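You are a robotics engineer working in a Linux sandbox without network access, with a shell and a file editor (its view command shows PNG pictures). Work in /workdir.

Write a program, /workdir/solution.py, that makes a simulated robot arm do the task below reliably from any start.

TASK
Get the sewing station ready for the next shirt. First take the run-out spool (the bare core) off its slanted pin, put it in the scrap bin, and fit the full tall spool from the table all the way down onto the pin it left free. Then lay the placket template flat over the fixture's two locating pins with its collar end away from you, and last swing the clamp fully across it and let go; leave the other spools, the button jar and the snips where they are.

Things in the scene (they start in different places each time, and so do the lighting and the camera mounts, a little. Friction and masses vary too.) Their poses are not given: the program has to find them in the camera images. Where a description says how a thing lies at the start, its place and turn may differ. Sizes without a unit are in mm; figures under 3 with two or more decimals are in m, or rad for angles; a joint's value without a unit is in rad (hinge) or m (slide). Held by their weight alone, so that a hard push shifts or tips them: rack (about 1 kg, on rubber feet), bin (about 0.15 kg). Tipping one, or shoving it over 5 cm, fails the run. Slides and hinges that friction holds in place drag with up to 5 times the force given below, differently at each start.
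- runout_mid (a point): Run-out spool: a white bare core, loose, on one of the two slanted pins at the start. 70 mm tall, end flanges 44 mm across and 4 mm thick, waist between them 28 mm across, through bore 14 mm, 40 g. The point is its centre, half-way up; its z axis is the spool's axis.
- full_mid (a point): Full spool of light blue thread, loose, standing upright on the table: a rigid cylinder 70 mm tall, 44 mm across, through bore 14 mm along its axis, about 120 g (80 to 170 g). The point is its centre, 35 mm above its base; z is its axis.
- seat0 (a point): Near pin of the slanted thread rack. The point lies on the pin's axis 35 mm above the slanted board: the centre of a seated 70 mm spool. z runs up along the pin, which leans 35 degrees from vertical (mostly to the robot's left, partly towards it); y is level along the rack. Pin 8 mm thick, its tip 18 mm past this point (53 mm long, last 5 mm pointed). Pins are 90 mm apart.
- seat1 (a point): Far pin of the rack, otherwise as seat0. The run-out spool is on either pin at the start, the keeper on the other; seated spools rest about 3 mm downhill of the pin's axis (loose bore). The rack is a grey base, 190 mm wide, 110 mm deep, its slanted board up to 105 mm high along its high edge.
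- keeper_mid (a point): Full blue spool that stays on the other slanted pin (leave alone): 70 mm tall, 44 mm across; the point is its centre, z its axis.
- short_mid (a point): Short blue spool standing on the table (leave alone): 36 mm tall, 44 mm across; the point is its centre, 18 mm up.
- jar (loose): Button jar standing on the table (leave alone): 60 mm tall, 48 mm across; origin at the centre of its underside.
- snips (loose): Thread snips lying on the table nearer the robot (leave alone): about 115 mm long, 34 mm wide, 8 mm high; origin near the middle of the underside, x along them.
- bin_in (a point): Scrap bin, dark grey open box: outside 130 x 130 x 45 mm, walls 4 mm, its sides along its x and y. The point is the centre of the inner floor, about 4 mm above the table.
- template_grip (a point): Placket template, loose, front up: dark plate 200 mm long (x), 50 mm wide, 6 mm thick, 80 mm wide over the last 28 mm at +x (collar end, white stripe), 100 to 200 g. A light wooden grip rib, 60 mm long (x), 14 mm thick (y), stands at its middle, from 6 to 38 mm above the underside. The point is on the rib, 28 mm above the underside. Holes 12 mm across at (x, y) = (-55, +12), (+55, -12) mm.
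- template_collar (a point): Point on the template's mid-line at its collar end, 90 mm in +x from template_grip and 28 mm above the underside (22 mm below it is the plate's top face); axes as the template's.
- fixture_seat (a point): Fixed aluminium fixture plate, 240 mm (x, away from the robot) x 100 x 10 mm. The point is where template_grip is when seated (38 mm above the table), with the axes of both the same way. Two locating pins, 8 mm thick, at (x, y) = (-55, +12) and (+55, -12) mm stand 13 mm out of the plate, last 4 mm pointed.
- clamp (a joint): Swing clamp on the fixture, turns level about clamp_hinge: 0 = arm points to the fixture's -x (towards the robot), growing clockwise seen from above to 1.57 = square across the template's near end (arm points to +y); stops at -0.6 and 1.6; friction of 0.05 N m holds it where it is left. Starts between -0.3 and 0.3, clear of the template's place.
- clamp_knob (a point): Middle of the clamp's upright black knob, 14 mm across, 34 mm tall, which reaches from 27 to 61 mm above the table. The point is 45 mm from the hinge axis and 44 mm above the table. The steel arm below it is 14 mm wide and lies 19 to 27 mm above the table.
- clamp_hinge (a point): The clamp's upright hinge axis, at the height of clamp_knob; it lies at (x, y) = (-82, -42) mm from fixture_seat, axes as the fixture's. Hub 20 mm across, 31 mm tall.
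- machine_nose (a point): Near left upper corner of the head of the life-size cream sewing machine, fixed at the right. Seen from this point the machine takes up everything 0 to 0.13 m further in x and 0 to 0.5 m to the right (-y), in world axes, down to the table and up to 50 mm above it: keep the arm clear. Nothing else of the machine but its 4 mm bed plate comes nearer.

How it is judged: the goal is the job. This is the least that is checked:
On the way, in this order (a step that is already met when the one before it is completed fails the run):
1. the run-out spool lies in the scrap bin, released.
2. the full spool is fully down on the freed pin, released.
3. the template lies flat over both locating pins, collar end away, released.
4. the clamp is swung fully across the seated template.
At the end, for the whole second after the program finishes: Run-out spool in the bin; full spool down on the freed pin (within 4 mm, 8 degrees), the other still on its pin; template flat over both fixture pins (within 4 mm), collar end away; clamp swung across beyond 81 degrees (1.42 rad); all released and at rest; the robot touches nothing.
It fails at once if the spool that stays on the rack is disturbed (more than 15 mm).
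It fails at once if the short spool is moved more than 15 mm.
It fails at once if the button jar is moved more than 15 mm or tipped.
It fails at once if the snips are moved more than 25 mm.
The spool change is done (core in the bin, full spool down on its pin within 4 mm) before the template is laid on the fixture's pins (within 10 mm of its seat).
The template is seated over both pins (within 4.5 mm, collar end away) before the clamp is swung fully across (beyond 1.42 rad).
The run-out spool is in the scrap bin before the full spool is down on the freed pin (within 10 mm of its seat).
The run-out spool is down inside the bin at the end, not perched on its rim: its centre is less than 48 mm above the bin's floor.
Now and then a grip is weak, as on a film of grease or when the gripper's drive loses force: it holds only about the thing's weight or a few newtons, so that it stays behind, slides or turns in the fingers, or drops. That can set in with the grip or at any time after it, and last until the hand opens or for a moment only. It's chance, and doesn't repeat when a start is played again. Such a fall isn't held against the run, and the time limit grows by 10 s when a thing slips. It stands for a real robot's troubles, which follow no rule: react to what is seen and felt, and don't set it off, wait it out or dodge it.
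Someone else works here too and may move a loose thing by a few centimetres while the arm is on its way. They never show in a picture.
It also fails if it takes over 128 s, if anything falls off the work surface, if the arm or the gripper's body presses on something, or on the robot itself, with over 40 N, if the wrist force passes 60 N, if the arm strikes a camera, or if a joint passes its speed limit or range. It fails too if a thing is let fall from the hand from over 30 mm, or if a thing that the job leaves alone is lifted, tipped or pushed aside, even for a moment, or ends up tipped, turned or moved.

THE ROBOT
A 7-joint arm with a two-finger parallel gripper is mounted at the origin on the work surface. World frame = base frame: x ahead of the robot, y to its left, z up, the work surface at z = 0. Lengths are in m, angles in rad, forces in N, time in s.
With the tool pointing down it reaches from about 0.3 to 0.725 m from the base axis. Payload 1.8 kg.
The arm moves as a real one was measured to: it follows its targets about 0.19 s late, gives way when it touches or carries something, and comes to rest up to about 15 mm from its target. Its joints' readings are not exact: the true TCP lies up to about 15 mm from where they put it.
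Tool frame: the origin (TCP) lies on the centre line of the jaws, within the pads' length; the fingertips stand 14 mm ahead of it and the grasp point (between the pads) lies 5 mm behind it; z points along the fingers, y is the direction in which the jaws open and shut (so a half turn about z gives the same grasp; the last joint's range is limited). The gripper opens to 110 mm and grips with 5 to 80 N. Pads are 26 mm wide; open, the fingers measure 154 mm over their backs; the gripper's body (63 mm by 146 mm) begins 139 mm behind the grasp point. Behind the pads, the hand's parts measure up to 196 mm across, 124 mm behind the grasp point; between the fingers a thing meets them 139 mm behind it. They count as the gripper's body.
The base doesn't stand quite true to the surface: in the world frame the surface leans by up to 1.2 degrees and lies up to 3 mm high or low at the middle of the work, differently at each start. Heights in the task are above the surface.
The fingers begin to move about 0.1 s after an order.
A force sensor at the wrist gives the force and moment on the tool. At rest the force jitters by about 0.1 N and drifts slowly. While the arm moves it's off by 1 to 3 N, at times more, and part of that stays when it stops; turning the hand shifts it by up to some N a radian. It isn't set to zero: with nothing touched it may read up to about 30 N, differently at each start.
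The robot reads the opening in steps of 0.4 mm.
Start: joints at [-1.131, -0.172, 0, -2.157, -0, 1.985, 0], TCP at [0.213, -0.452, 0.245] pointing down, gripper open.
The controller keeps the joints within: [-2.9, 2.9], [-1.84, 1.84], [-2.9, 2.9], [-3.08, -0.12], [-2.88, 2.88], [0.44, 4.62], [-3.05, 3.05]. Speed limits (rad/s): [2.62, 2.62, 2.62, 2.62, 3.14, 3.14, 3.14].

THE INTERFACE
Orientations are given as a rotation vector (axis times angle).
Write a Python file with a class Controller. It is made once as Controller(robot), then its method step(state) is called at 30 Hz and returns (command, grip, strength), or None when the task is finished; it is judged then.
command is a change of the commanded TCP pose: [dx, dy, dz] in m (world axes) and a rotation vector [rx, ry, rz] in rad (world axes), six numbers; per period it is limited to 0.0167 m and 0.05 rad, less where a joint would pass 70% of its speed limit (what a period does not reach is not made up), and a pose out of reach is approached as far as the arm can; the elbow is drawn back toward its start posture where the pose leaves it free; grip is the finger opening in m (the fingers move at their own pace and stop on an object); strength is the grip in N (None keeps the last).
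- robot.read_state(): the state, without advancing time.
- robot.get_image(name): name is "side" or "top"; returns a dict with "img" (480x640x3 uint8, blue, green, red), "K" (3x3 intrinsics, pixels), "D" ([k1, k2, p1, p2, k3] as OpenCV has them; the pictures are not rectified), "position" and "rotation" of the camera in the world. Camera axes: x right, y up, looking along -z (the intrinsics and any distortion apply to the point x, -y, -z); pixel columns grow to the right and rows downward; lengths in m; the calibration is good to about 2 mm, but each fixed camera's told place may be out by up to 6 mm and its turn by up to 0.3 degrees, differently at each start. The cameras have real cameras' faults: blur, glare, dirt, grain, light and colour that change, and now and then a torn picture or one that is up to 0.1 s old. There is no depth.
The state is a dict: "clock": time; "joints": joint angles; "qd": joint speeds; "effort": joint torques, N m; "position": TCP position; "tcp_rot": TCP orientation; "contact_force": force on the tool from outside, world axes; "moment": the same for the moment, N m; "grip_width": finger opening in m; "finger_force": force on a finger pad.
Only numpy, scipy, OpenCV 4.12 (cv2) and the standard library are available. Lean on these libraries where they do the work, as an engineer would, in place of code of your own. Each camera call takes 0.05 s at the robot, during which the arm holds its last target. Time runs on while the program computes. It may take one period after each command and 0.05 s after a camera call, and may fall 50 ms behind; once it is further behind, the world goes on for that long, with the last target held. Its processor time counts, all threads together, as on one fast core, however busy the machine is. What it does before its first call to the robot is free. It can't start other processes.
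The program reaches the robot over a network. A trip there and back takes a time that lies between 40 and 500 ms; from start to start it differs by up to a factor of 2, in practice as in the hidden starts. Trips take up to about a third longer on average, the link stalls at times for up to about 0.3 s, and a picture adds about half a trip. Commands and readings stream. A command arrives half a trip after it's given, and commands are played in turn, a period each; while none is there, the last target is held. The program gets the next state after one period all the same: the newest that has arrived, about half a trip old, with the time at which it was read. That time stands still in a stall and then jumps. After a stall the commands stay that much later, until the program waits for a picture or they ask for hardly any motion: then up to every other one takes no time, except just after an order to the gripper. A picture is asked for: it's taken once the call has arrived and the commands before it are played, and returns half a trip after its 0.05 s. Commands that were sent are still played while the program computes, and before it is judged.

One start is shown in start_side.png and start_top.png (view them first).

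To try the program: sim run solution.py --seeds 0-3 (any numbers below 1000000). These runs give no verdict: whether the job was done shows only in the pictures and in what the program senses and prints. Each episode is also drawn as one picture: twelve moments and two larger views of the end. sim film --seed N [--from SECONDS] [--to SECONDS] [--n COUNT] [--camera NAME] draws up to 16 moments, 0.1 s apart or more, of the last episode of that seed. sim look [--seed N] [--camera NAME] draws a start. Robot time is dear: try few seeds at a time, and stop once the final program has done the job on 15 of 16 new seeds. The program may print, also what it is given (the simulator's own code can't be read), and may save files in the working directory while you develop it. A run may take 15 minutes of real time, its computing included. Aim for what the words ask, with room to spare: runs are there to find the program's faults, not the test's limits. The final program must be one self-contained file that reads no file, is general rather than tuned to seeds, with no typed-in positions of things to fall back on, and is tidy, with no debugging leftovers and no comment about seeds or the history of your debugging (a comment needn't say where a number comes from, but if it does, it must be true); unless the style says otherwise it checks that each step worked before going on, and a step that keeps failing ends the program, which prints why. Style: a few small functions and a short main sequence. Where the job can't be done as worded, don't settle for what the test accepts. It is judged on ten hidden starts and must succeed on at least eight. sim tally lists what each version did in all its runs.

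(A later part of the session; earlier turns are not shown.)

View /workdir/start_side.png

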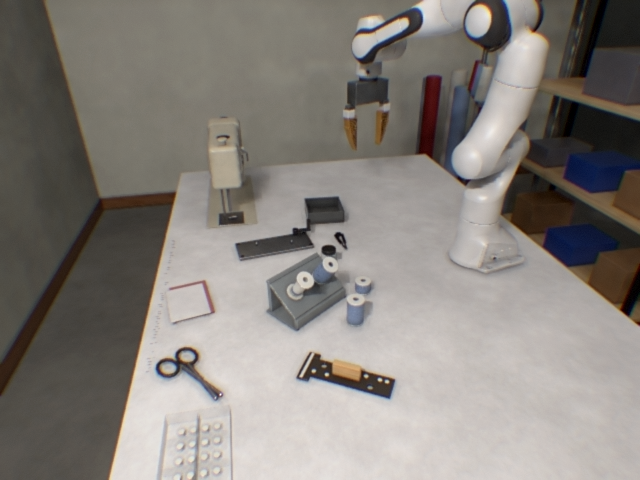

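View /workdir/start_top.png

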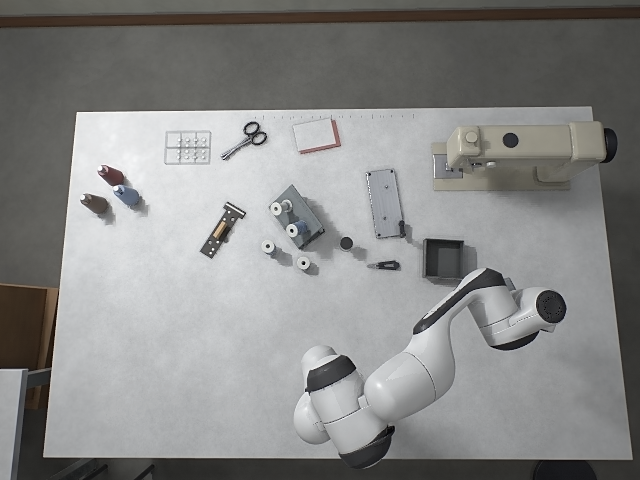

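```bash
cd /workdir; cat > dev/p1.py <<'E'
"""Get the sewing station ready: change the spool, lay the template, swing the clamp.

Edge models of the things and of the fingers are fitted to both cameras' pictures.
One Kalman filter turns the fits into the poses of the things, the errors of the
cameras and of the joints' readings, and the lean of the table.
"""
import itertools

import cv2
import numpy as np
from scipy.ndimage import map_coordinates, maximum_filter
from scipy.spatial import ConvexHull
from scipy.spatial.transform import Rotation

cv2.setNumThreads(1)
MM, DEG, DT = 1e-3, np.pi / 180, 1 / 30
X, Y, Z = np.eye(3)
norm = np.linalg.norm


# ---------------------------------------------------------------- poses

def pose(place=(0, 0, 0), turn=(0, 0, 0)):
    """Homogeneous matrix from a place and a rotation vector."""
    T = np.eye(4)
    T[:3, :3], T[:3, 3] = cv2.Rodrigues(np.array(turn, float))[0], place
    return T


def inv(T):
    return np.linalg.inv(T)


def carry(T, points):
    return points @ T[:3, :3].T + T[:3, 3]


def gap(goal, start):
    """Shift and rotation vector, in world axes, that take start to goal."""
    turn = Rotation.from_matrix(goal[:3, :3] @ start[:3, :3].T).as_rotvec()
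    return np.r_[goal[:3, 3] - start[:3, 3], turn]


def moved(T, shift=(0, 0, 0), turn=(0, 0, 0)):
    """T shifted, and turned about its own origin, in world axes."""
    out = pose(turn=turn) @ T
    out[:3, 3] = T[:3, 3] + shift
    return out


def heading(vector):
    return np.arctan2(vector[1], vector[0])


# ---------------------------------------------------------------- shapes (in mm)

ANY, LIGHT, DARK, ORANGE, BLUE = range(5)    # how a part differs from what is around it


def box(x, y, z):
    return np.array(list(itertools.product(x, y, z)), float)


def drum(radius, z, x=0, y=0, sides=20):
    angles = np.arange(sides) * 2 * np.pi / sides
    return np.array([(x + radius * np.cos(a), y + radius * np.sin(a), h) for a in angles for h in z])


def dot(radius, z, x=0, y=0):
    return drum(radius, (z - .2, z + .1), x, y, 10)


def slab(outline, y):
    """An outline in the x-z plane, drawn out along y."""
    return np.array([(x, side, z) for x, z in outline for side in y], float)


class Shape:
    """Convex parts, each (corners, tone, weight), as bounding planes and points on edges."""

    def __init__(self, *parts):
        hulls = [ConvexHull(corners * MM) for corners, _, _ in parts]
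        planes = [np.unique(hull.equations.round(6), axis=0) for hull in hulls]
        self.planes = np.vstack(planes)
        self.starts = np.cumsum([0] + [len(p) for p in planes[:-1]])
        self.radius = max(norm(hull.points, axis=1).max() for hull in hulls)
        rows = [np.r_[edge, hull.points.mean(0), tone, weight]
                for hull, (_, tone, weight) in zip(hulls, parts) if weight
                for edge in self.edge_points(hull)]
        rows = np.reshape(rows, (-1, 17))
        self.points, self.steps, self.face_a, self.face_b, self.middles = np.hsplit(rows[:, :15], 5)
        self.tones, self.weights = rows[:, 15].astype(int), rows[:, 16]

    @staticmethod
    def edge_points(hull, spacing=4 * MM):
        normals = hull.equations[:, :3]
        for face, others in enumerate(hull.neighbors):
            for corner, other in enumerate(others):
                a, b = hull.points[np.delete(hull.simplices[face], corner)]
                if face < other and normals[face] @ normals[other] < .9999 and norm(b - a) > MM:
                    count = int(np.ceil(norm(b - a) / spacing))
                    for k in range(count):
                        yield np.r_[a + (b - a) * (k + .5) / count, (b - a) / count, normals[face], normals[other]]

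    def hides(self, points, eye):
        """Which points are out of the eye's sight behind a part."""
        normals, offsets = self.planes[:, :3], self.planes[:, 3] + .25 * MM
        here = points @ normals.T + offsets
        rate = eye @ normals.T + offsets - here + 1e-12
        crossing = -here / rate
        enter = np.maximum.reduceat(np.where(rate < 0, crossing, 0), self.starts, axis=1)
        leave = np.minimum.reduceat(np.where(rate > 0, crossing, 1), self.starts, axis=1)
        return (np.maximum(enter, 0) < leave).any(1)

    def distance(self, points):
        """Lower bound of each point's distance from the shape."""
        beyond = points @ self.planes[:, :3].T + self.planes[:, 3]
        return np.maximum.reduceat(beyond, self.starts, axis=1).min(1)


def spool_shape(height, waist, tone):
    """Origin at the centre of the underside."""
    return Shape((drum(22, (0, 3)), ANY, .3), (drum(waist, (2, height - 3)), tone, 1),
                 (drum(22, (height - 3, height)), ANY, 1), (dot(7, height), DARK, 3), (dot(7, 0), DARK, 3))


PINS = ((-55, 12), (55, -12))
SPOOL, SHORT, CORE = spool_shape(70, 21.5, BLUE), spool_shape(36, 21.5, BLUE), spool_shape(70, 14, ANY)
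JAR = Shape((drum(22, (50, 60)), DARK, 1), (drum(24, (0, 50)), ANY, 0))
BIN = Shape((box((-65, 65), (-65, 65), (0, 45)), DARK, 1))
TEMPLATE = Shape(
    (box((-100, 80), (-25, 25), (.4, 5.6)), DARK, 1), (box((72, 100), (-40, 40), (0, 6)), DARK, 1),
    (box((-30, 30), (-7, 7), (6, 38)), ORANGE, .5), (box((87, 95), (-37, 37), (5.8, 6.1)), LIGHT, 1),
    *[(dot(4.5, 6, x, 12 * np.sign(x)), LIGHT, 2) for x in (70, 40, -40, -70, -85)])
FIXTURE = Shape(
    (box((-120, 120), (-50, 50), (0, 10)), ANY, .4), (drum(10, (10, 31), -82, -42, 12), DARK, 1),
    *[(dot(4.5, 10.5, x, y), DARK, 4) for x, y in ((110, 40), (110, -40), (-110, 40))],
    *[(drum(4, (10, 21), x, y, 8), ANY, .5) for x, y in PINS])
CLAMP = Shape((box((-52, 0), (-7, 7), (19, 27)), DARK, 1), (drum(7, (27, 61), -45, 0, 12), DARK, 2))
RACK = Shape((box((-55, 55), (-95, 95), (1, 7)), DARK, .3),
             (slab(((-50, 7), (-50, 104), (-42, 104), (50, 38), (50, 7)), (-92, 92)), DARK, .3))
PIN_LEAN, PIN_FOOT = 35 * DEG, (4, 70)      # a pin's foot is at this x and z of the rack
PIN_FEET = [pose(np.array([PIN_FOOT[0], y, PIN_FOOT[1]]) * MM, PIN_LEAN * Y) for y in (45, -45)]
RESTING = pose(3 * MM * X)                  # a seated spool, from the pin's foot
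LOADED_RACK = Shape(
    (slab(((-50, 7), (-50, 104), (-42, 104), (50, 38), (50, 7)), (-92, 92)), DARK, .3),
    *[(carry(foot @ RESTING, corners * MM) / MM, tone, weight) for foot in PIN_FEET
      for corners, tone, weight in ((drum(22, (67, 70)), LIGHT, 1), (dot(7, 70), DARK, 3))])

FINGER_OUTLINE = ((0, 14), (2, 14), (20, -25), (36, -72), (36, -106), (0, -106))
FINGER = Shape((slab(FINGER_OUTLINE, (-13, 13)), ORANGE, 1), (box((10, 43), (-14, 14), (-144, -106)), ANY, 0))
PALM = Shape((box((-31.5, 31.5), (-73, 73), (-216, -144)), ANY, .3))
LINKS = {
    2: Shape((drum(70, (-316, 50), sides=8), ANY, 0)),
    3: Shape((drum(70, (-100, 100), sides=8), ANY, 0)),
    4: Shape((np.r_[drum(65, (-384, -200), sides=8), box((-45, 45), (0, 130), (-60, 50))], ANY, 0)),
    5: Shape((drum(60, (-60, 90), sides=8), ANY, 0)),
    6: Shape((drum(55, (-90, 110), sides=8), ANY, 0), (box((0, 80), (0, 80), (50, 100)), ANY, 0))}


# ---------------------------------------------------------------- pictures

FRINGES = {"top": (1, 1, 1), "side": (.9955, 1, 1.0037)}     # the lens's scale for blue, green, red
TONE_MIX = np.float32([(.2, .6, .2), (.2, .6, .2), (-.2, -.6, -.2), (-1, 0, .8), (.8, 0, -1)])


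class Picture:
    """An undistorted picture, as gradients for each tone."""

    def __init__(self, shot, name, camera):
        self.camera, self.K = camera, shot["K"]
        colours = [cv2.undistort(colour, self.K * [[scale, 1, 1], [1, scale, 1], [1, 1, 1]], shot["D"], None, self.K)
                   for colour, scale in zip(cv2.split(shot["img"]), FRINGES[name])]
        image = cv2.GaussianBlur(cv2.merge(colours).astype(np.float32), (0, 0), .6)
        self.slopes, self.votes = [], []
        for tone, mix in enumerate(TONE_MIX):
            layer = cv2.transform(image, mix[None])
            gx, gy = (cv2.Scharr(layer, -1, *d, scale=1 / 32) for d in ((1, 0), (0, 1)))
            size = cv2.magnitude(gx, gy) + 1e-6
            scale = 1 / (size + 3 + 2 * np.median(size[::8, ::8]))
            self.slopes.append((gx, gy))
            if tone == ANY:     # doubling the angle drops the edge's sign
                gx, gy = (gx * gx - gy * gy) / size, 2 * gx * gy / size
            self.votes.append((gx * scale, gy * scale))

    def project(self, points):
        seen = carry(inv(self.camera.world()), points) @ self.K.T
        return seen[..., :2] / seen[..., 2:]

    def ballots(self, pixels, normals, tones):
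        """Each edge point's inward normal, in the form in which self.votes holds gradients."""
        x, y = normals.T
        return np.where((tones == ANY)[:, None], np.c_[x * x - y * y, 2 * x * y], normals)

    def support(self, edges, low, size):
        """Weighted agreement of the edges with the picture, for a window of pixel shifts from low on."""
        total = np.zeros(size[::-1], np.float32)
        corners = np.rint(edges.pixels + low).astype(int)
        ballots = self.ballots(edges.pixels, edges.normals, edges.tones) * edges.weights[:, None]
        inside = ((corners >= 0) & (corners + size <= (640, 480))).all(1)
        for (u, v), tone, ballot in zip(corners[inside].tolist(), edges.tones[inside], ballots[inside].tolist()):
            for votes, share in zip(self.votes[tone], ballot):
                cv2.scaleAdd(votes[v:v + size[1], u:u + size[0]], share, total, total)
        return total

    def nearest_edges(self, pixels, edges, reach):
        """Distance along each normal to the picture's edge, and how clear that edge is (0 to 1)."""
        along = np.arange(-3, 3.1, .5)
        spots = pixels[:, None] + along[:, None] * edges.normals[:, None]
        rise = np.zeros(spots.shape[:2])
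        for tone in np.unique(edges.tones):
            mine = edges.tones == tone
            slope = sum(map_coordinates(g, spots[mine].T[::-1], order=1).T * n[:, None]
                        for g, n in zip(self.slopes[tone], edges.normals[mine].T))
            rise[mine] = abs(slope) if tone == ANY else slope
        before, peak, after = rise[:, :-2], rise[:, 1:-1], rise[:, 2:]
        merit = np.where((peak > before) & (peak >= after), np.maximum(peak, 0), 0)
        best = np.arange(len(rise)), (merit * np.exp(-(along[1:-1] / reach) ** 2 / 2)).argmax(1)
        bend = np.minimum(before[best] + after[best] - 2 * peak[best], -1e-6)
        offsets = along[1:-1][best[1]] + np.clip((before[best] - after[best]) / bend / 4, -.5, .5)
        return offsets, merit[best] ** 2 / (merit[best] ** 2 + 25)


class Edges:
    """The edge points of posed shapes that a camera sees past the blockers."""

    def __init__(self, picture, posed, blockers):
        eye = picture.camera.world()[:3, 3]
        rows = []
        for shape, T in posed:
            rays = carry(inv(T), eye) - shape.points
            a, b = (rays * shape.face_a).sum(1) > 0, (rays * shape.face_b).sum(1) > 0
            crease = a & b & ((shape.face_a * shape.face_b).sum(1) < .5) & (shape.tones == ANY)
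            rows.append(np.c_[carry(T, shape.points), shape.steps @ T[:3, :3].T, carry(T, shape.middles),
                              shape.tones, shape.weights][(a != b) | crease])
        rows = np.vstack(rows)
        rows = rows[~self.hidden(rows[:, :3], eye, posed)]
        pixels = picture.project(rows[:, :3])
        steps = picture.project(rows[:, :3] + rows[:, 3:6]) - pixels
        lengths = norm(steps, axis=1) + 1e-9
        normals = steps[:, ::-1] * (1, -1) / lengths[:, None]
        normals *= np.sign(((picture.project(rows[:, 6:9]) - pixels) * normals).sum(1))[:, None]
        weights = rows[:, 10] * lengths
        keep = ~self.hidden(rows[:, :3], eye, blockers) & ((pixels > 4) & (pixels < (636, 476))).all(1)
        self.points, self.pixels, self.normals = rows[keep, :3], pixels[keep], normals[keep]
        self.tones, self.weights, self.whole = rows[keep, 9].astype(int), weights[keep], weights.sum()

    @staticmethod
    def hidden(points, eye, posed):
        out = np.zeros(len(points), bool)
        sight = (points - eye) / norm(points - eye, axis=1)[:, None]
        for shape, T in posed:
            near = ~out & (norm(np.cross(sight, T[:3, 3] - eye), axis=1) < shape.radius)
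            if near.any():
                out[near] = shape.hides(carry(inv(T), points[near]), carry(inv(T), eye))
        return out
E
cat > dev/p2.py <<'E'


# ---------------------------------------------------------------- the estimate of the scene

DH = ((0, .333, 0), (0, 0, -90), (0, .316, 90), (.0825, 0, 90), (-.0825, .384, -90), (0, 0, 90), (.088, 0, 90))
LINK_POSES = [pose(a * X, twist * DEG * X) @ pose(d * Z) for a, d, twist in DH]
TOOL = pose(.3343 * Z)
ON_TABLE = (10, 10, .2, .1, .1, 5)          # uncertainties: x, y, z in mm, turns about them in degrees
WORK = np.array([.5, 0, 0])                 # the middle of the area within reach ...
WORK_REACH = (.24, .56)                     # ... and its half size


class Frame:
    """A pose on a parent frame, with six entries in the filter and perhaps a shape."""

    def __init__(self, scene, shape=None):
        self.shape, self.parent, self.base, self.local, self.known = shape, None, np.eye(4), np.eye(4), False
        self.slot = slice(6 * len(scene.frames), 6 * len(scene.frames) + 6)
        scene.frames.append(self)
        scene.cov = np.pad(scene.cov, (0, 6))

    def world(self):
        T = self.base @ self.local
        return self.parent.world() @ T if self.parent else T

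    def lineage(self):
        return [self] + (self.parent.lineage() if self.parent else [])


class Scene:
    def __init__(self):
        self.frames, self.cov, self.cameras, self.pictures, self.width = [], np.zeros((0, 0)), {}, {}, .11
        self.table = self.put(Frame(self), None, pose(WORK), (0, 0, 2, .6, .6, 0))
        self.joints = []
        for k in range(7):
            parent = self.joints[-1] if k else None
            self.joints.append(self.put(Frame(self, LINKS.get(k)), parent, np.eye(4), (.2, .2, .2, .02, .02, .4)))
        self.hand = self.put(Frame(self, PALM), self.joints[-1], TOOL, (.5, .5, .5, .1, .1, .1))
        (self.template, self.bin, self.fixture, self.clamp, self.rack, self.core, self.keeper, self.jar, self.full,
         self.short) = (Frame(self, s) for s in (TEMPLATE, BIN, FIXTURE, CLAMP, RACK, CORE, SPOOL, JAR, SPOOL, SHORT))

    def put(self, frame, parent, local, spread):
        """Set a frame on a parent, and forget what the filter knew about it."""
        frame.parent, frame.local, frame.known = parent, local, True
        self.cov[frame.slot] = self.cov[:, frame.slot] = 0
        self.doubt(frame, spread)
        return frame

    def doubt(self, frame, spread):
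        self.cov[frame.slot, frame.slot] += np.diag(np.r_[np.multiply(spread[:3], MM), np.multiply(spread[3:], DEG)] ** 2)

    def set_arm(self, state):
        for joint, link, angle in zip(self.joints, LINK_POSES, state["joints"]):
            joint.base = link @ pose(turn=angle * Z)
        self.width = state["grip_width"]

    def add_picture(self, name, shot):
        if name not in self.cameras:
            told = pose(shot["position"], shot["rotation"]) @ pose(turn=np.pi * X)
            self.cameras[name] = self.put(Frame(self), None, told, (3.5, 3.5, 3.5, .17, .17, .17))
        self.pictures[name] = Picture(shot, name, self.cameras[name])

    def posed(self, frame, T=None):
        T = frame.world() if T is None else T
        if frame is not self.hand:
            return [(frame.shape, T)]
        return [(PALM, T)] + [(FINGER, T @ pose(side * self.width / 2 * Y, side * 90 * DEG * Z)) for side in (1, -1)]

    def others(self, *frames):
        return [part for f in self.frames if f.shape and f.known and f not in frames for part in self.posed(f)]

    def motion(self, frame, centre):
        """How the filter's entries shift a frame's point at centre and turn the frame, in world axes."""
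        H = np.zeros((6, len(self.cov)))
        for link in frame.lineage():
            T = link.world()
            axes = T[:3, :3]
            H[:, link.slot] = np.block([[axes, np.cross(axes.T, centre - T[:3, 3]).T], [np.zeros((3, 3)), axes]])
        return H

    def measure(self, frame, name, least=.45):
        """Fit a frame's edges to a picture near where they are expected; take the fit in if it is good.

        Returns the share of the visible edges that were found, or None if too little is in sight.
        """
        picture = self.pictures[name]
        edges = Edges(picture, self.posed(frame), self.others(frame))
        if edges.weights.sum() < max(25, .2 * edges.whole):
            return None
        centre = np.average(edges.points, 0, edges.weights)
        H = self.motion(frame, centre) - self.motion(picture.camera, centre)
        slack = self.fit_error(picture, edges, centre)
        expected = H @ self.cov @ H.T
        found, information, pull = self.fit(picture, edges, centre, expected + slack)
        if found >= least:
            damping = inv(np.eye(6) + information @ (expected + slack))
            change = self.cov @ H.T @ damping @ pull
            self.cov -= self.cov @ H.T @ damping @ information @ H @ self.cov
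            for f in self.frames:
                f.local = f.local @ pose(*change[f.slot].reshape(2, 3))
        return found

    @staticmethod
    def fit_error(picture, edges, centre):
        """Covariance of what a fit gets wrong however many edge points it has; size and depth are not trusted."""
        ray = centre - picture.camera.world()[:3, 3]
        along = np.outer(ray, ray) / (ray @ ray)
        shift = .25 * norm(ray) / picture.K[0, 0]
        turn = shift / norm(edges.points - centre, axis=1).mean()
        return np.kron(np.diag([shift ** 2, turn ** 2]), np.eye(3)) + np.kron(np.diag([.03 ** 2, 2 * turn ** 2]), along) * [1, 1, 1, 0, 0, 0]

    @staticmethod
    def fit(picture, edges, centre, prior):
        """Search over pixel shifts, then refine all six degrees of freedom by robust least squares."""
        arms = edges.points - centre
        flow = np.stack([picture.project(edges.points + 1e-5 * a) - edges.pixels for a in (X, Y, Z)], 1) / 1e-5
        slide = np.c_[flow.mean(0).T, np.zeros((2, 3))]
        spread = slide @ prior @ slide.T + np.eye(2) / 4
        reach = np.minimum(np.ceil(3.5 * np.sqrt(np.diag(spread))), 20).astype(int)
        shifts = np.dstack(np.meshgrid(*[np.arange(-r, r + 1) for r in reach]))
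        merit = picture.support(edges, -reach, 2 * reach + 1) / edges.weights.sum()
        merit = merit - .015 * (shifts @ inv(spread) * shifts).sum(2)
        twist = prior @ slide.T @ inv(spread) @ shifts.reshape(-1, 2)[merit.argmax()]
        across = np.einsum("nij,nj->ni", flow, edges.normals)
        A = np.c_[across, np.cross(arms, across)]
        for tolerance in (1.5, 1.2, .9, .7, .6, .6):
            pixels = picture.project(carry(pose(centre + twist[:3], twist[3:]), arms))
            offsets, clear = picture.nearest_edges(pixels, edges, 1.5 * tolerance)
            weights = edges.weights * clear / (1 + (offsets / tolerance) ** 2) ** 2
            information, pull = A.T * weights @ A, A.T * weights @ (offsets + A @ twist)
            twist = prior @ np.linalg.solve(np.eye(6) + information @ prior, pull)
        return np.average(clear * (abs(offsets) < 1), weights=edges.weights), information, pull

    def survey(self, shape, local, reach, yaws, names, blockers=(), count=1):
        """The best places (score, pose on the table) for a shape, shifted within reach and turned by yaws."""
        table = self.table.world()
        grid = np.dstack(np.meshgrid(*[np.arange(-r, r + MM, 2 * MM) for r in reach], [0], indexing="ij"))
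        scores = np.zeros((len(yaws), *grid.shape[:2]))
        for name in names:
            picture, shifts = self.pictures[name], None
            for score, yaw in zip(scores, yaws):
                edges = Edges(picture, [(shape, table @ moved(local, turn=yaw * Z))], blockers)
                if not len(edges.points):
                    continue
                if shifts is None:
                    centre = np.average(edges.points, 0, edges.weights)
                    shifts = picture.project(centre + grid @ table[:3, :3].T) - picture.project(centre)
                    low = np.floor(shifts.min((0, 1))).astype(int)
                    size = np.ceil(shifts.max((0, 1))).astype(int) - low + 1
                support = picture.support(edges, low, size) - .15 * edges.weights.sum()
                score += cv2.remap(support, np.float32(shifts - low), None, cv2.INTER_LINEAR) / edges.whole
        best = scores.max(0)
        peaks = sorted(zip(*np.nonzero(best == maximum_filter(best, 15))), key=lambda at: -best[at])
        return [(best[at], moved(local, grid[at], yaws[scores[:, at[0], at[1]].argmax()] * Z)) for at in peaks[:count]]

    def rank(self, shape, guesses, names, blockers, turning=True):
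        """Guesses for a shape's pose, each improved and scored from close by, the best first."""
        yaws = np.arange(-4, 5, 2) * DEG if turning else [0]
        closer = [self.survey(shape, local, (.012, .012), yaws, names, blockers)[0] for _, local in guesses]
        return sorted(closer, key=lambda guess: -guess[0])

    def search(self, shape, yaws, names=("top",), blockers=(), count=4):
        """Candidates for a shape anywhere within reach."""
        guesses = self.survey(shape, np.eye(4), WORK_REACH, np.multiply(yaws, DEG), ["top"], count=count)
        return self.rank(shape, guesses, names, blockers, len(yaws) > 1)

    def adopt(self, frame, local, spread=ON_TABLE):
        self.put(frame, self.table, local, spread)
        return [self.measure(frame, name) for name in self.pictures]

    def find_everything(self):
        """Find all things in the first pair of pictures. Returns the index of the pin with the core."""
        for frame, shape, yaws in ((self.template, TEMPLATE, range(-120, 121, 5)), (self.bin, BIN, range(-45, 45, 6)),
                                   (self.rack, LOADED_RACK, range(25, 115, 5))):
            frame.shape, own = shape, frame.shape
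            found = self.search(shape, yaws, blockers=self.others())
            print([round(f[0],2) for f in found], self.adopt(frame, found[0][1]))
            frame.shape = own
        blue = [sum(self.survey(SPOOL, self.rack.local @ foot @ RESTING, (0, 0), [0], [name])[0][0]
                    - self.survey(CORE, self.rack.local @ foot @ RESTING, (0, 0), [0], [name])[0][0]
                    for name in self.pictures) for foot in PIN_FEET]
        free = int(np.argmin(blue))
        print('blue',blue)
        for frame, foot in ((self.core, PIN_FEET[free]), (self.keeper, PIN_FEET[1 - free])):
            self.put(frame, self.rack, foot @ RESTING, (.5, .5, .2, .5, .5, 0))
        found = self.search(FIXTURE, range(-32, 33, 4), blockers=self.others())
        print('fix',[round(f[0],2) for f in found], self.adopt(self.fixture, found[0][1]))
        self.find_clamp(np.arange(-.4, .41, .1))
        found = self.search(JAR, [0], self.pictures, self.others(), 8)
        print('jar',[round(f[0],2) for f in found], self.adopt(self.jar, found[0][1]))
        guesses = self.survey(SHORT, np.eye(4), WORK_REACH, [0], ["top"], count=12)
        guesses += self.survey(SPOOL, np.eye(4), WORK_REACH, [0], ["top"], count=12)
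        tall, short = (self.rank(shape, guesses, self.pictures, self.others(), False) for shape in (SPOOL, SHORT))
        pairs = [(a, b) for a in tall for b in short if norm(gap(a[1], b[1])) > .04]
        a, b = max(pairs, key=lambda pair: pair[0][0] + pair[1][0])
        print('sp',np.round([a[0],b[0]],2),np.round(sorted({round(p[0][0]+p[1][0],1) for p in pairs})[-3:],2))
        self.put(self.short, self.table, b[1], ON_TABLE)
        print(self.adopt(self.full, a[1]), self.adopt(self.short, b[1]))
        return free

    def find_clamp(self, angles):
        """Find the clamp's angle, starting from the best of the given ones."""
        hinged = [pose((-.082, -.042, 0), -angle * Z) for angle in angles]
        scores = [self.survey(CLAMP, self.fixture.local @ T, (0, 0), [0], self.pictures, self.others(self.clamp))[0][0]
                  for T in hinged]
        self.put(self.clamp, self.fixture, hinged[np.argmax(scores)], (.3, .3, .3, 0, 0, 5))
        print('clamp',[self.measure(self.clamp, name) for name in self.pictures])
E
cat > dev/show.py <<'E'
import cv2,numpy as np
def overlay(S,sc,name,shot,frames,half=60,z=5,centre=None):
    pic=sc.pictures[name];im=cv2.undistort(shot['img'],shot['K'],shot['D'])
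    E=[S.Edges(pic,sc.posed(f),sc.others(f)) for f in frames if f.known]
    c=np.round(pic.project(frames[0].world()[:3,3] if centre is None else centre))
    hw=np.array(half)*np.ones(2,int)
    o=c-hw
    im=cv2.getRectSubPix(im,tuple(int(k) for k in 2*hw+1),tuple(c));im=cv2.resize(im,None,fx=z,fy=z,interpolation=cv2.INTER_CUBIC)
    for e in E:
        for p,t in zip(e.pixels,e.tones):
            cv2.circle(im,tuple((((p-o+.5)*z-.5)*16).astype(int)),16,[(0,0,255),(255,0,255),(0,255,0),(255,100,0),(0,255,255)][t],-1,cv2.LINE_AA,4)
    return im
def grid(L,n):
    L=L+[L[0]*0]*(-len(L)%n)
    return np.vstack([np.hstack(L[i:i+n]) for i in range(0,len(L),n)])
E
cat > dev/t1.py <<'E'
import pickle,glob,time,sys,types
import numpy as np,cv2
from show import *
S=types.ModuleType('S');exec(open('dev/p1.py').read()+open('dev/p2.py').read(),S.__dict__)
np.set_printoptions(precision=3,suppress=True,linewidth=200,legacy='1.25')
T=[];V=[]
for f in sorted(glob.glob('data/start_*.pkl')):
    o,st=pickle.load(open(f,'rb'));t=time.process_time()
    sc=S.Scene();sc.set_arm(st)
    for n,d in o[:2]: sc.add_picture(n,d)
    t1=time.process_time();print('---',f)
    sc.find_everything();print(t1-t,time.process_time()-t1)
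    fr=[sc.template,sc.bin,sc.fixture,sc.clamp,sc.rack,sc.core,sc.keeper,sc.jar,sc.full,sc.short]
    T.append(overlay(S,sc,'top',o[0][1],fr,(160,70),3,np.array([.52,0,0])));V.append(overlay(S,sc,'side',o[1][1],fr,(110,110),3,np.array([.52,.15,0])))
cv2.imwrite('pics/T.png',grid(T[:8],2));cv2.imwrite('pics/S.png',grid(V[:9],3))
E
OMP_NUM_THREADS=1 python3 dev/t1.py
```

View /workdir/pics/T.png

View /workdir/pics/S.png

```text
--- data/start_1799215529536.pkl
[0.6, 0.18, 0.09, 0.07] [0.8826410657699257, 0.9125674192127369]
[0.54, 0.46, 0.32, 0.29] [0.7960524713631336, 0.973980435480627]
[0.3, 0.24, 0.21, 0.2] [0.5018505774656309, 0.13834439079826996]
blue [-0.01987641304498499, -0.0868803020922153]
fix [0.45, 0.05, 0.04, 0.02] [0.809055483994765, 0.7565741941003652]
clamp [0.7983479577577318, 0.816898431076106]
jar [1.47, 0.49, 0.33, 0.3, 0.28, 0.24, 0.24, -0.1] [0.9817984736664075, 0.9914711097339093]
sp [0.81 0.84] [1.2 1.3 1.6]
[0.8255805850969337, 0.5972524624143659] [0.891859621075301, 0.6186660669933121]
0.04392880399999999 1.278851772
--- data/start_1799215529976.pkl
[0.62, 0.11, 0.09, 0.08] [0.9117843214908595, 0.895543130971494]
[0.58, 0.34, 0.32, 0.2] [0.817529537638761, 0.974651496472823]
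[0.5, 0.23, 0.23, 0.21] [0.7932000210408873, 0.7284372745992206]
blue [-0.005641614266784334, -0.28554210055710705]
fix [0.47, 0.09, 0.04, 0.04] [0.8472651247473376, 0.6720850734900694]
clamp [0.7723946659916876, 0.8729411990013495]
jar [1.43, 0.53, 0.39, 0.33, 0.3, 0.27, 0.21, -0.24] [0.9658101364686253, 0.9871136308133878]
sp [1.01 1.1 ] [1.4 2.  2.1]
[0.8895501517167638, 0.8784511435168889] [0.8913582528698863, 0.7864468708676695]
0.025617669000000065 1.217558379
--- data/start_1799215551365.pkl
[0.6, 0.14, 0.08, 0.07] [0.9157999506924621, 0.9234778715185019]
[0.45, 0.19, 0.14, 0.13] [0.693675814469457, 0.9677000135117735]
[0.48, 0.25, 0.22, 0.2] [0.8047304118073063, 0.7862436783868272]
blue [-0.2552997333452326, 0.005782689064091184]
fix [0.36, 0.18, 0.1, 0.04] [0.7723992010687648, 0.6346965690760661]
clamp [0.720556654888244, 0.8115873758796275]
jar [1.44, 0.42, 0.3, 0.28, 0.26, 0.22, 0.0, 0.0] [0.9870594814729576, 0.9809137089841918]
sp [0.94 0.92] [1.3 1.8 1.9]
[0.7655600391628745, 0.756747719794142] [0.8434840033852238, 0.7267884136289906]
0.024541318999999895 1.2405826359999996
--- data/start_1799215551767.pkl
[0.55, 0.17, 0.13, 0.08] [0.8780206723528805, 0.9284657629798674]
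[0.5, 0.25, 0.24, 0.24] [0.7143246400670926, 0.9721538986894436]
[0.29, 0.28, 0.28, 0.26] [0.5376030556084657, 0.42926305689384625]
blue [-0.08631188019208513, 0.06685520452814601]
fix [0.46, 0.1, 0.08, 0.06] [0.8296518458527095, 0.6859684996916896]
clamp [0.7127152727288314, 0.9842216862157652]
jar [1.42, 0.46, 0.31, 0.3, 0.19, 0.17, 0.07, 0.0] [0.9791392955954336, 0.982870248248044]
sp [1.08 1.06] [1.4 1.5 2.1]
[0.8973897100487732, 0.8336383192202806] [0.9263313060598478, 0.875200802921581]
0.027302580999999826 1.2657287009999996
--- data/start_1799215552117.pkl
[0.63, 0.24, 0.12, 0.08] [0.8834464374936207, 0.8958897904892613]
[0.44, 0.28, 0.27, 0.26] [0.5896481847053403, 0.9159257851462907]
[0.52, 0.35, 0.24, 0.24] [0.8050321283609293, 0.7596648411830437]
blue [0.02589769364954697, -0.24273622469569311]
fix [0.44, 0.05, 0.05, 0.02] [0.8395552445128269, 0.6007989707314781]
clamp [0.699516423558647, 0.7439759507019537]
jar [1.42, 0.45, 0.29, 0.18, 0.13, 0.0, 0.0, 0.0] [0.9830945109153713, 0.9708939753321331]
sp [0.88 0.92] [1.2 1.7 1.8]
[0.7296865912756343, 0.7405037245011269] [0.8548665931768523, 0.693686131226889]
0.026978341000000405 1.265061372
--- data/start_1799215552647.pkl
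[0.62, 0.1, 0.09, 0.08] [0.9142310819074178, 0.8676567735076791]
[0.58, 0.35, 0.32, 0.29] [0.8001269266933368, 0.987121083006785]
[0.46, 0.29, 0.25, 0.18] [0.7316678561059377, 0.400306486223769]
blue [-0.2579911989525996, -0.0529891212254634]
fix [0.41, 0.06, 0.04, 0.02] [0.6880166342639031, 0.7390197085938854]
clamp [0.7261732188916621, 0.8391070251854001]
jar [1.28, 0.48, 0.37, 0.35, 0.33, 0.33, 0.27, 0.24] [0.9880669686037682, 0.9668901758801315]
sp [0.73 0.88] [1.2 1.5 1.6]
[0.7190372111095827, 0.488021162961976] [0.9017403484224672, 0.4719961835904214]
0.026771820000000446 1.2101053890000006
--- data/start_1799215558417.pkl
[0.6, 0.26, 0.13, 0.11] [0.8819647117913672, 0.9132602522468277]
[0.52, 0.37, 0.37, 0.28] [0.6443022276592975, 0.9657055588433358]
[0.6, 0.27, 0.26, 0.26] [0.8693191042579732, 0.5477883119687826]
blue [0.03288523984280012, -0.2778816479058051]
fix [0.44, 0.09, 0.04, 0.02] [0.7470977969768111, 0.7268810038529797]
clamp [0.7463742195527702, 0.8903377532779371]
jar [1.46, 0.35, 0.34, 0.31, 0.28, 0.18, 0.0, 0.0] [0.9856437673310533, 0.9786171152982337]
sp [1.06 0.98] [1.4 1.9 2. ]
[0.8857286243401484, 0.7256845106743304] [0.8898758347360434, 0.7007342991317373]
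0.02471894900000038 1.2141198930000012
--- data/start_1799215558441.pkl
[0.61, 0.07, 0.06, 0.06] [0.9248446633611629, 0.9019884618088165]
[0.54, 0.21, 0.19, 0.19] [0.9149323613810528, 0.9270837520925314]
[0.29, 0.29, 0.23, 0.22] [0.5136520506006541, 0.3267907086617925]
blue [-0.15233315141145842, -0.004414152068160183]
fix [0.36, 0.09, 0.09, 0.06] [0.7408380265833585, 0.6110691930510184]
clamp [0.8599781599925315, 0.788121000926991]
jar [1.33, 0.39, 0.3, 0.25, 0.18, 0.13, 0.08, -0.05] [0.9863264798089403, 0.881226567738409]
sp [0.95 0.86] [1.1 1.7 1.8]
[0.8413663230988977, 0.7569122708448587] [0.8878402024387758, 0.6500630074052471]
0.025379099000000238 1.3070699339999994
--- data/start_1799215559499.pkl
[0.6, 0.24, 0.22, 0.11] [0.8826467056898896, 0.9233903989124642]
[0.56, 0.37, 0.23, 0.2] [0.7573285420317284, 0.8778788066256646]
[0.31, 0.29, 0.28, 0.23] [0.5745344112865537, 0.4175453438697726]
blue [-0.03448567544018144, -0.0025200590098200873]
fix [0.35, 0.11, 0.1, 0.06] [0.7167309411407802, 0.5975708896570541]
clamp [0.777748430476803, 0.7010066259221551]
jar [1.36, 0.52, 0.39, 0.28, 0.24, 0.23, 0.0, 0.0] [0.9733761031644117, 0.8119407652575298]
sp [0.97 1.08] [1.3 1.4 2. ]
[0.8262562838990496, 0.7631508020338938] [0.8789866510707155, 0.743918379135124]
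0.026889270999999937 1.313192106999999
--- data/start_1799215560445.pkl
[0.55, 0.16, 0.1, 0.01] [0.8986406323208528, 0.8950456025872795]
[0.41, 0.3, 0.24, 0.21] [0.7549042551308193, 0.9108981367234269]
[0.26, 0.22, 0.18, 0.17] [0.5026015655660976, 0.3167544582522015]
blue [-0.07953923967023091, 0.018815697437813902]
fix [0.4, 0.09, 0.06, 0.05] [0.8084045548177511, 0.6071506799104294]
clamp [0.8515882895161636, 0.7528352767014381]
jar [1.41, 0.37, 0.3, 0.29, 0.28, 0.25, 0.23, 0.21] [0.9907793402168698, 0.9562859955124938]
sp [0.86 0.6 ] [1.2 1.4 1.5]
[0.7833642849839644, 0.741450645752819] [0.9371534048935755, None]
0.02812985199999929 1.284204119
--- data/start_1799215564756.pkl
[0.66, 0.12, 0.11, 0.09] [0.9290114086475953, 0.8706261095275682]
[0.59, 0.33, 0.23, 0.23] [0.8332369023694823, 0.9609330376623925]
[0.56, 0.34, 0.24, 0.23] [0.8506130861942787, 0.7586782372986106]
blue [0.038967684926149104, -0.27167164120519305]
fix [0.42, 0.07, 0.06, 0.02] [0.824565058226926, 0.5923576799609414]
clamp [0.736488003039903, 0.7633673493408465]
jar [1.43, 0.43, 0.33, 0.31, 0.3, 0.22, 0.04, -0.02] [0.9868001590276037, 0.977525109339228]
sp [1.11 1.  ] [1.3 1.4 2.1]
[0.9143949369076377, 0.8239543792602166] [0.889858755115966, 0.786632921009195]
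0.028406031000001164 1.2857331389999995
--- data/start_1799215565723.pkl
[0.54, 0.14, 0.11, 0.1] [0.876393645308788, 0.9182855691540845]
[0.58, 0.3, 0.29, 0.27] [0.7769493026409007, 0.9752113701555677]
[0.43, 0.28, 0.23, 0.17] [0.7268280610154468, 0.48436059298065587]
blue [0.028613061855339295, -0.25386599883625593]
fix [0.39, 0.12, 0.05, 0.01] [0.7071915573979696, 0.6399200022759414]
clamp [0.7652059560531981, 0.8852571116169716]
jar [1.4, 0.69, 0.41, 0.18, 0.13, 0.12, 0.06, 0.05] [0.9737868447909663, 0.9809578540065909]
sp [0.86 0.96] [1.3 1.7 1.8]
[0.7896391413451666, 0.683359652372811] [0.8573283983214465, 0.6024818279200324]
0.026568279999999334 1.275461022
```

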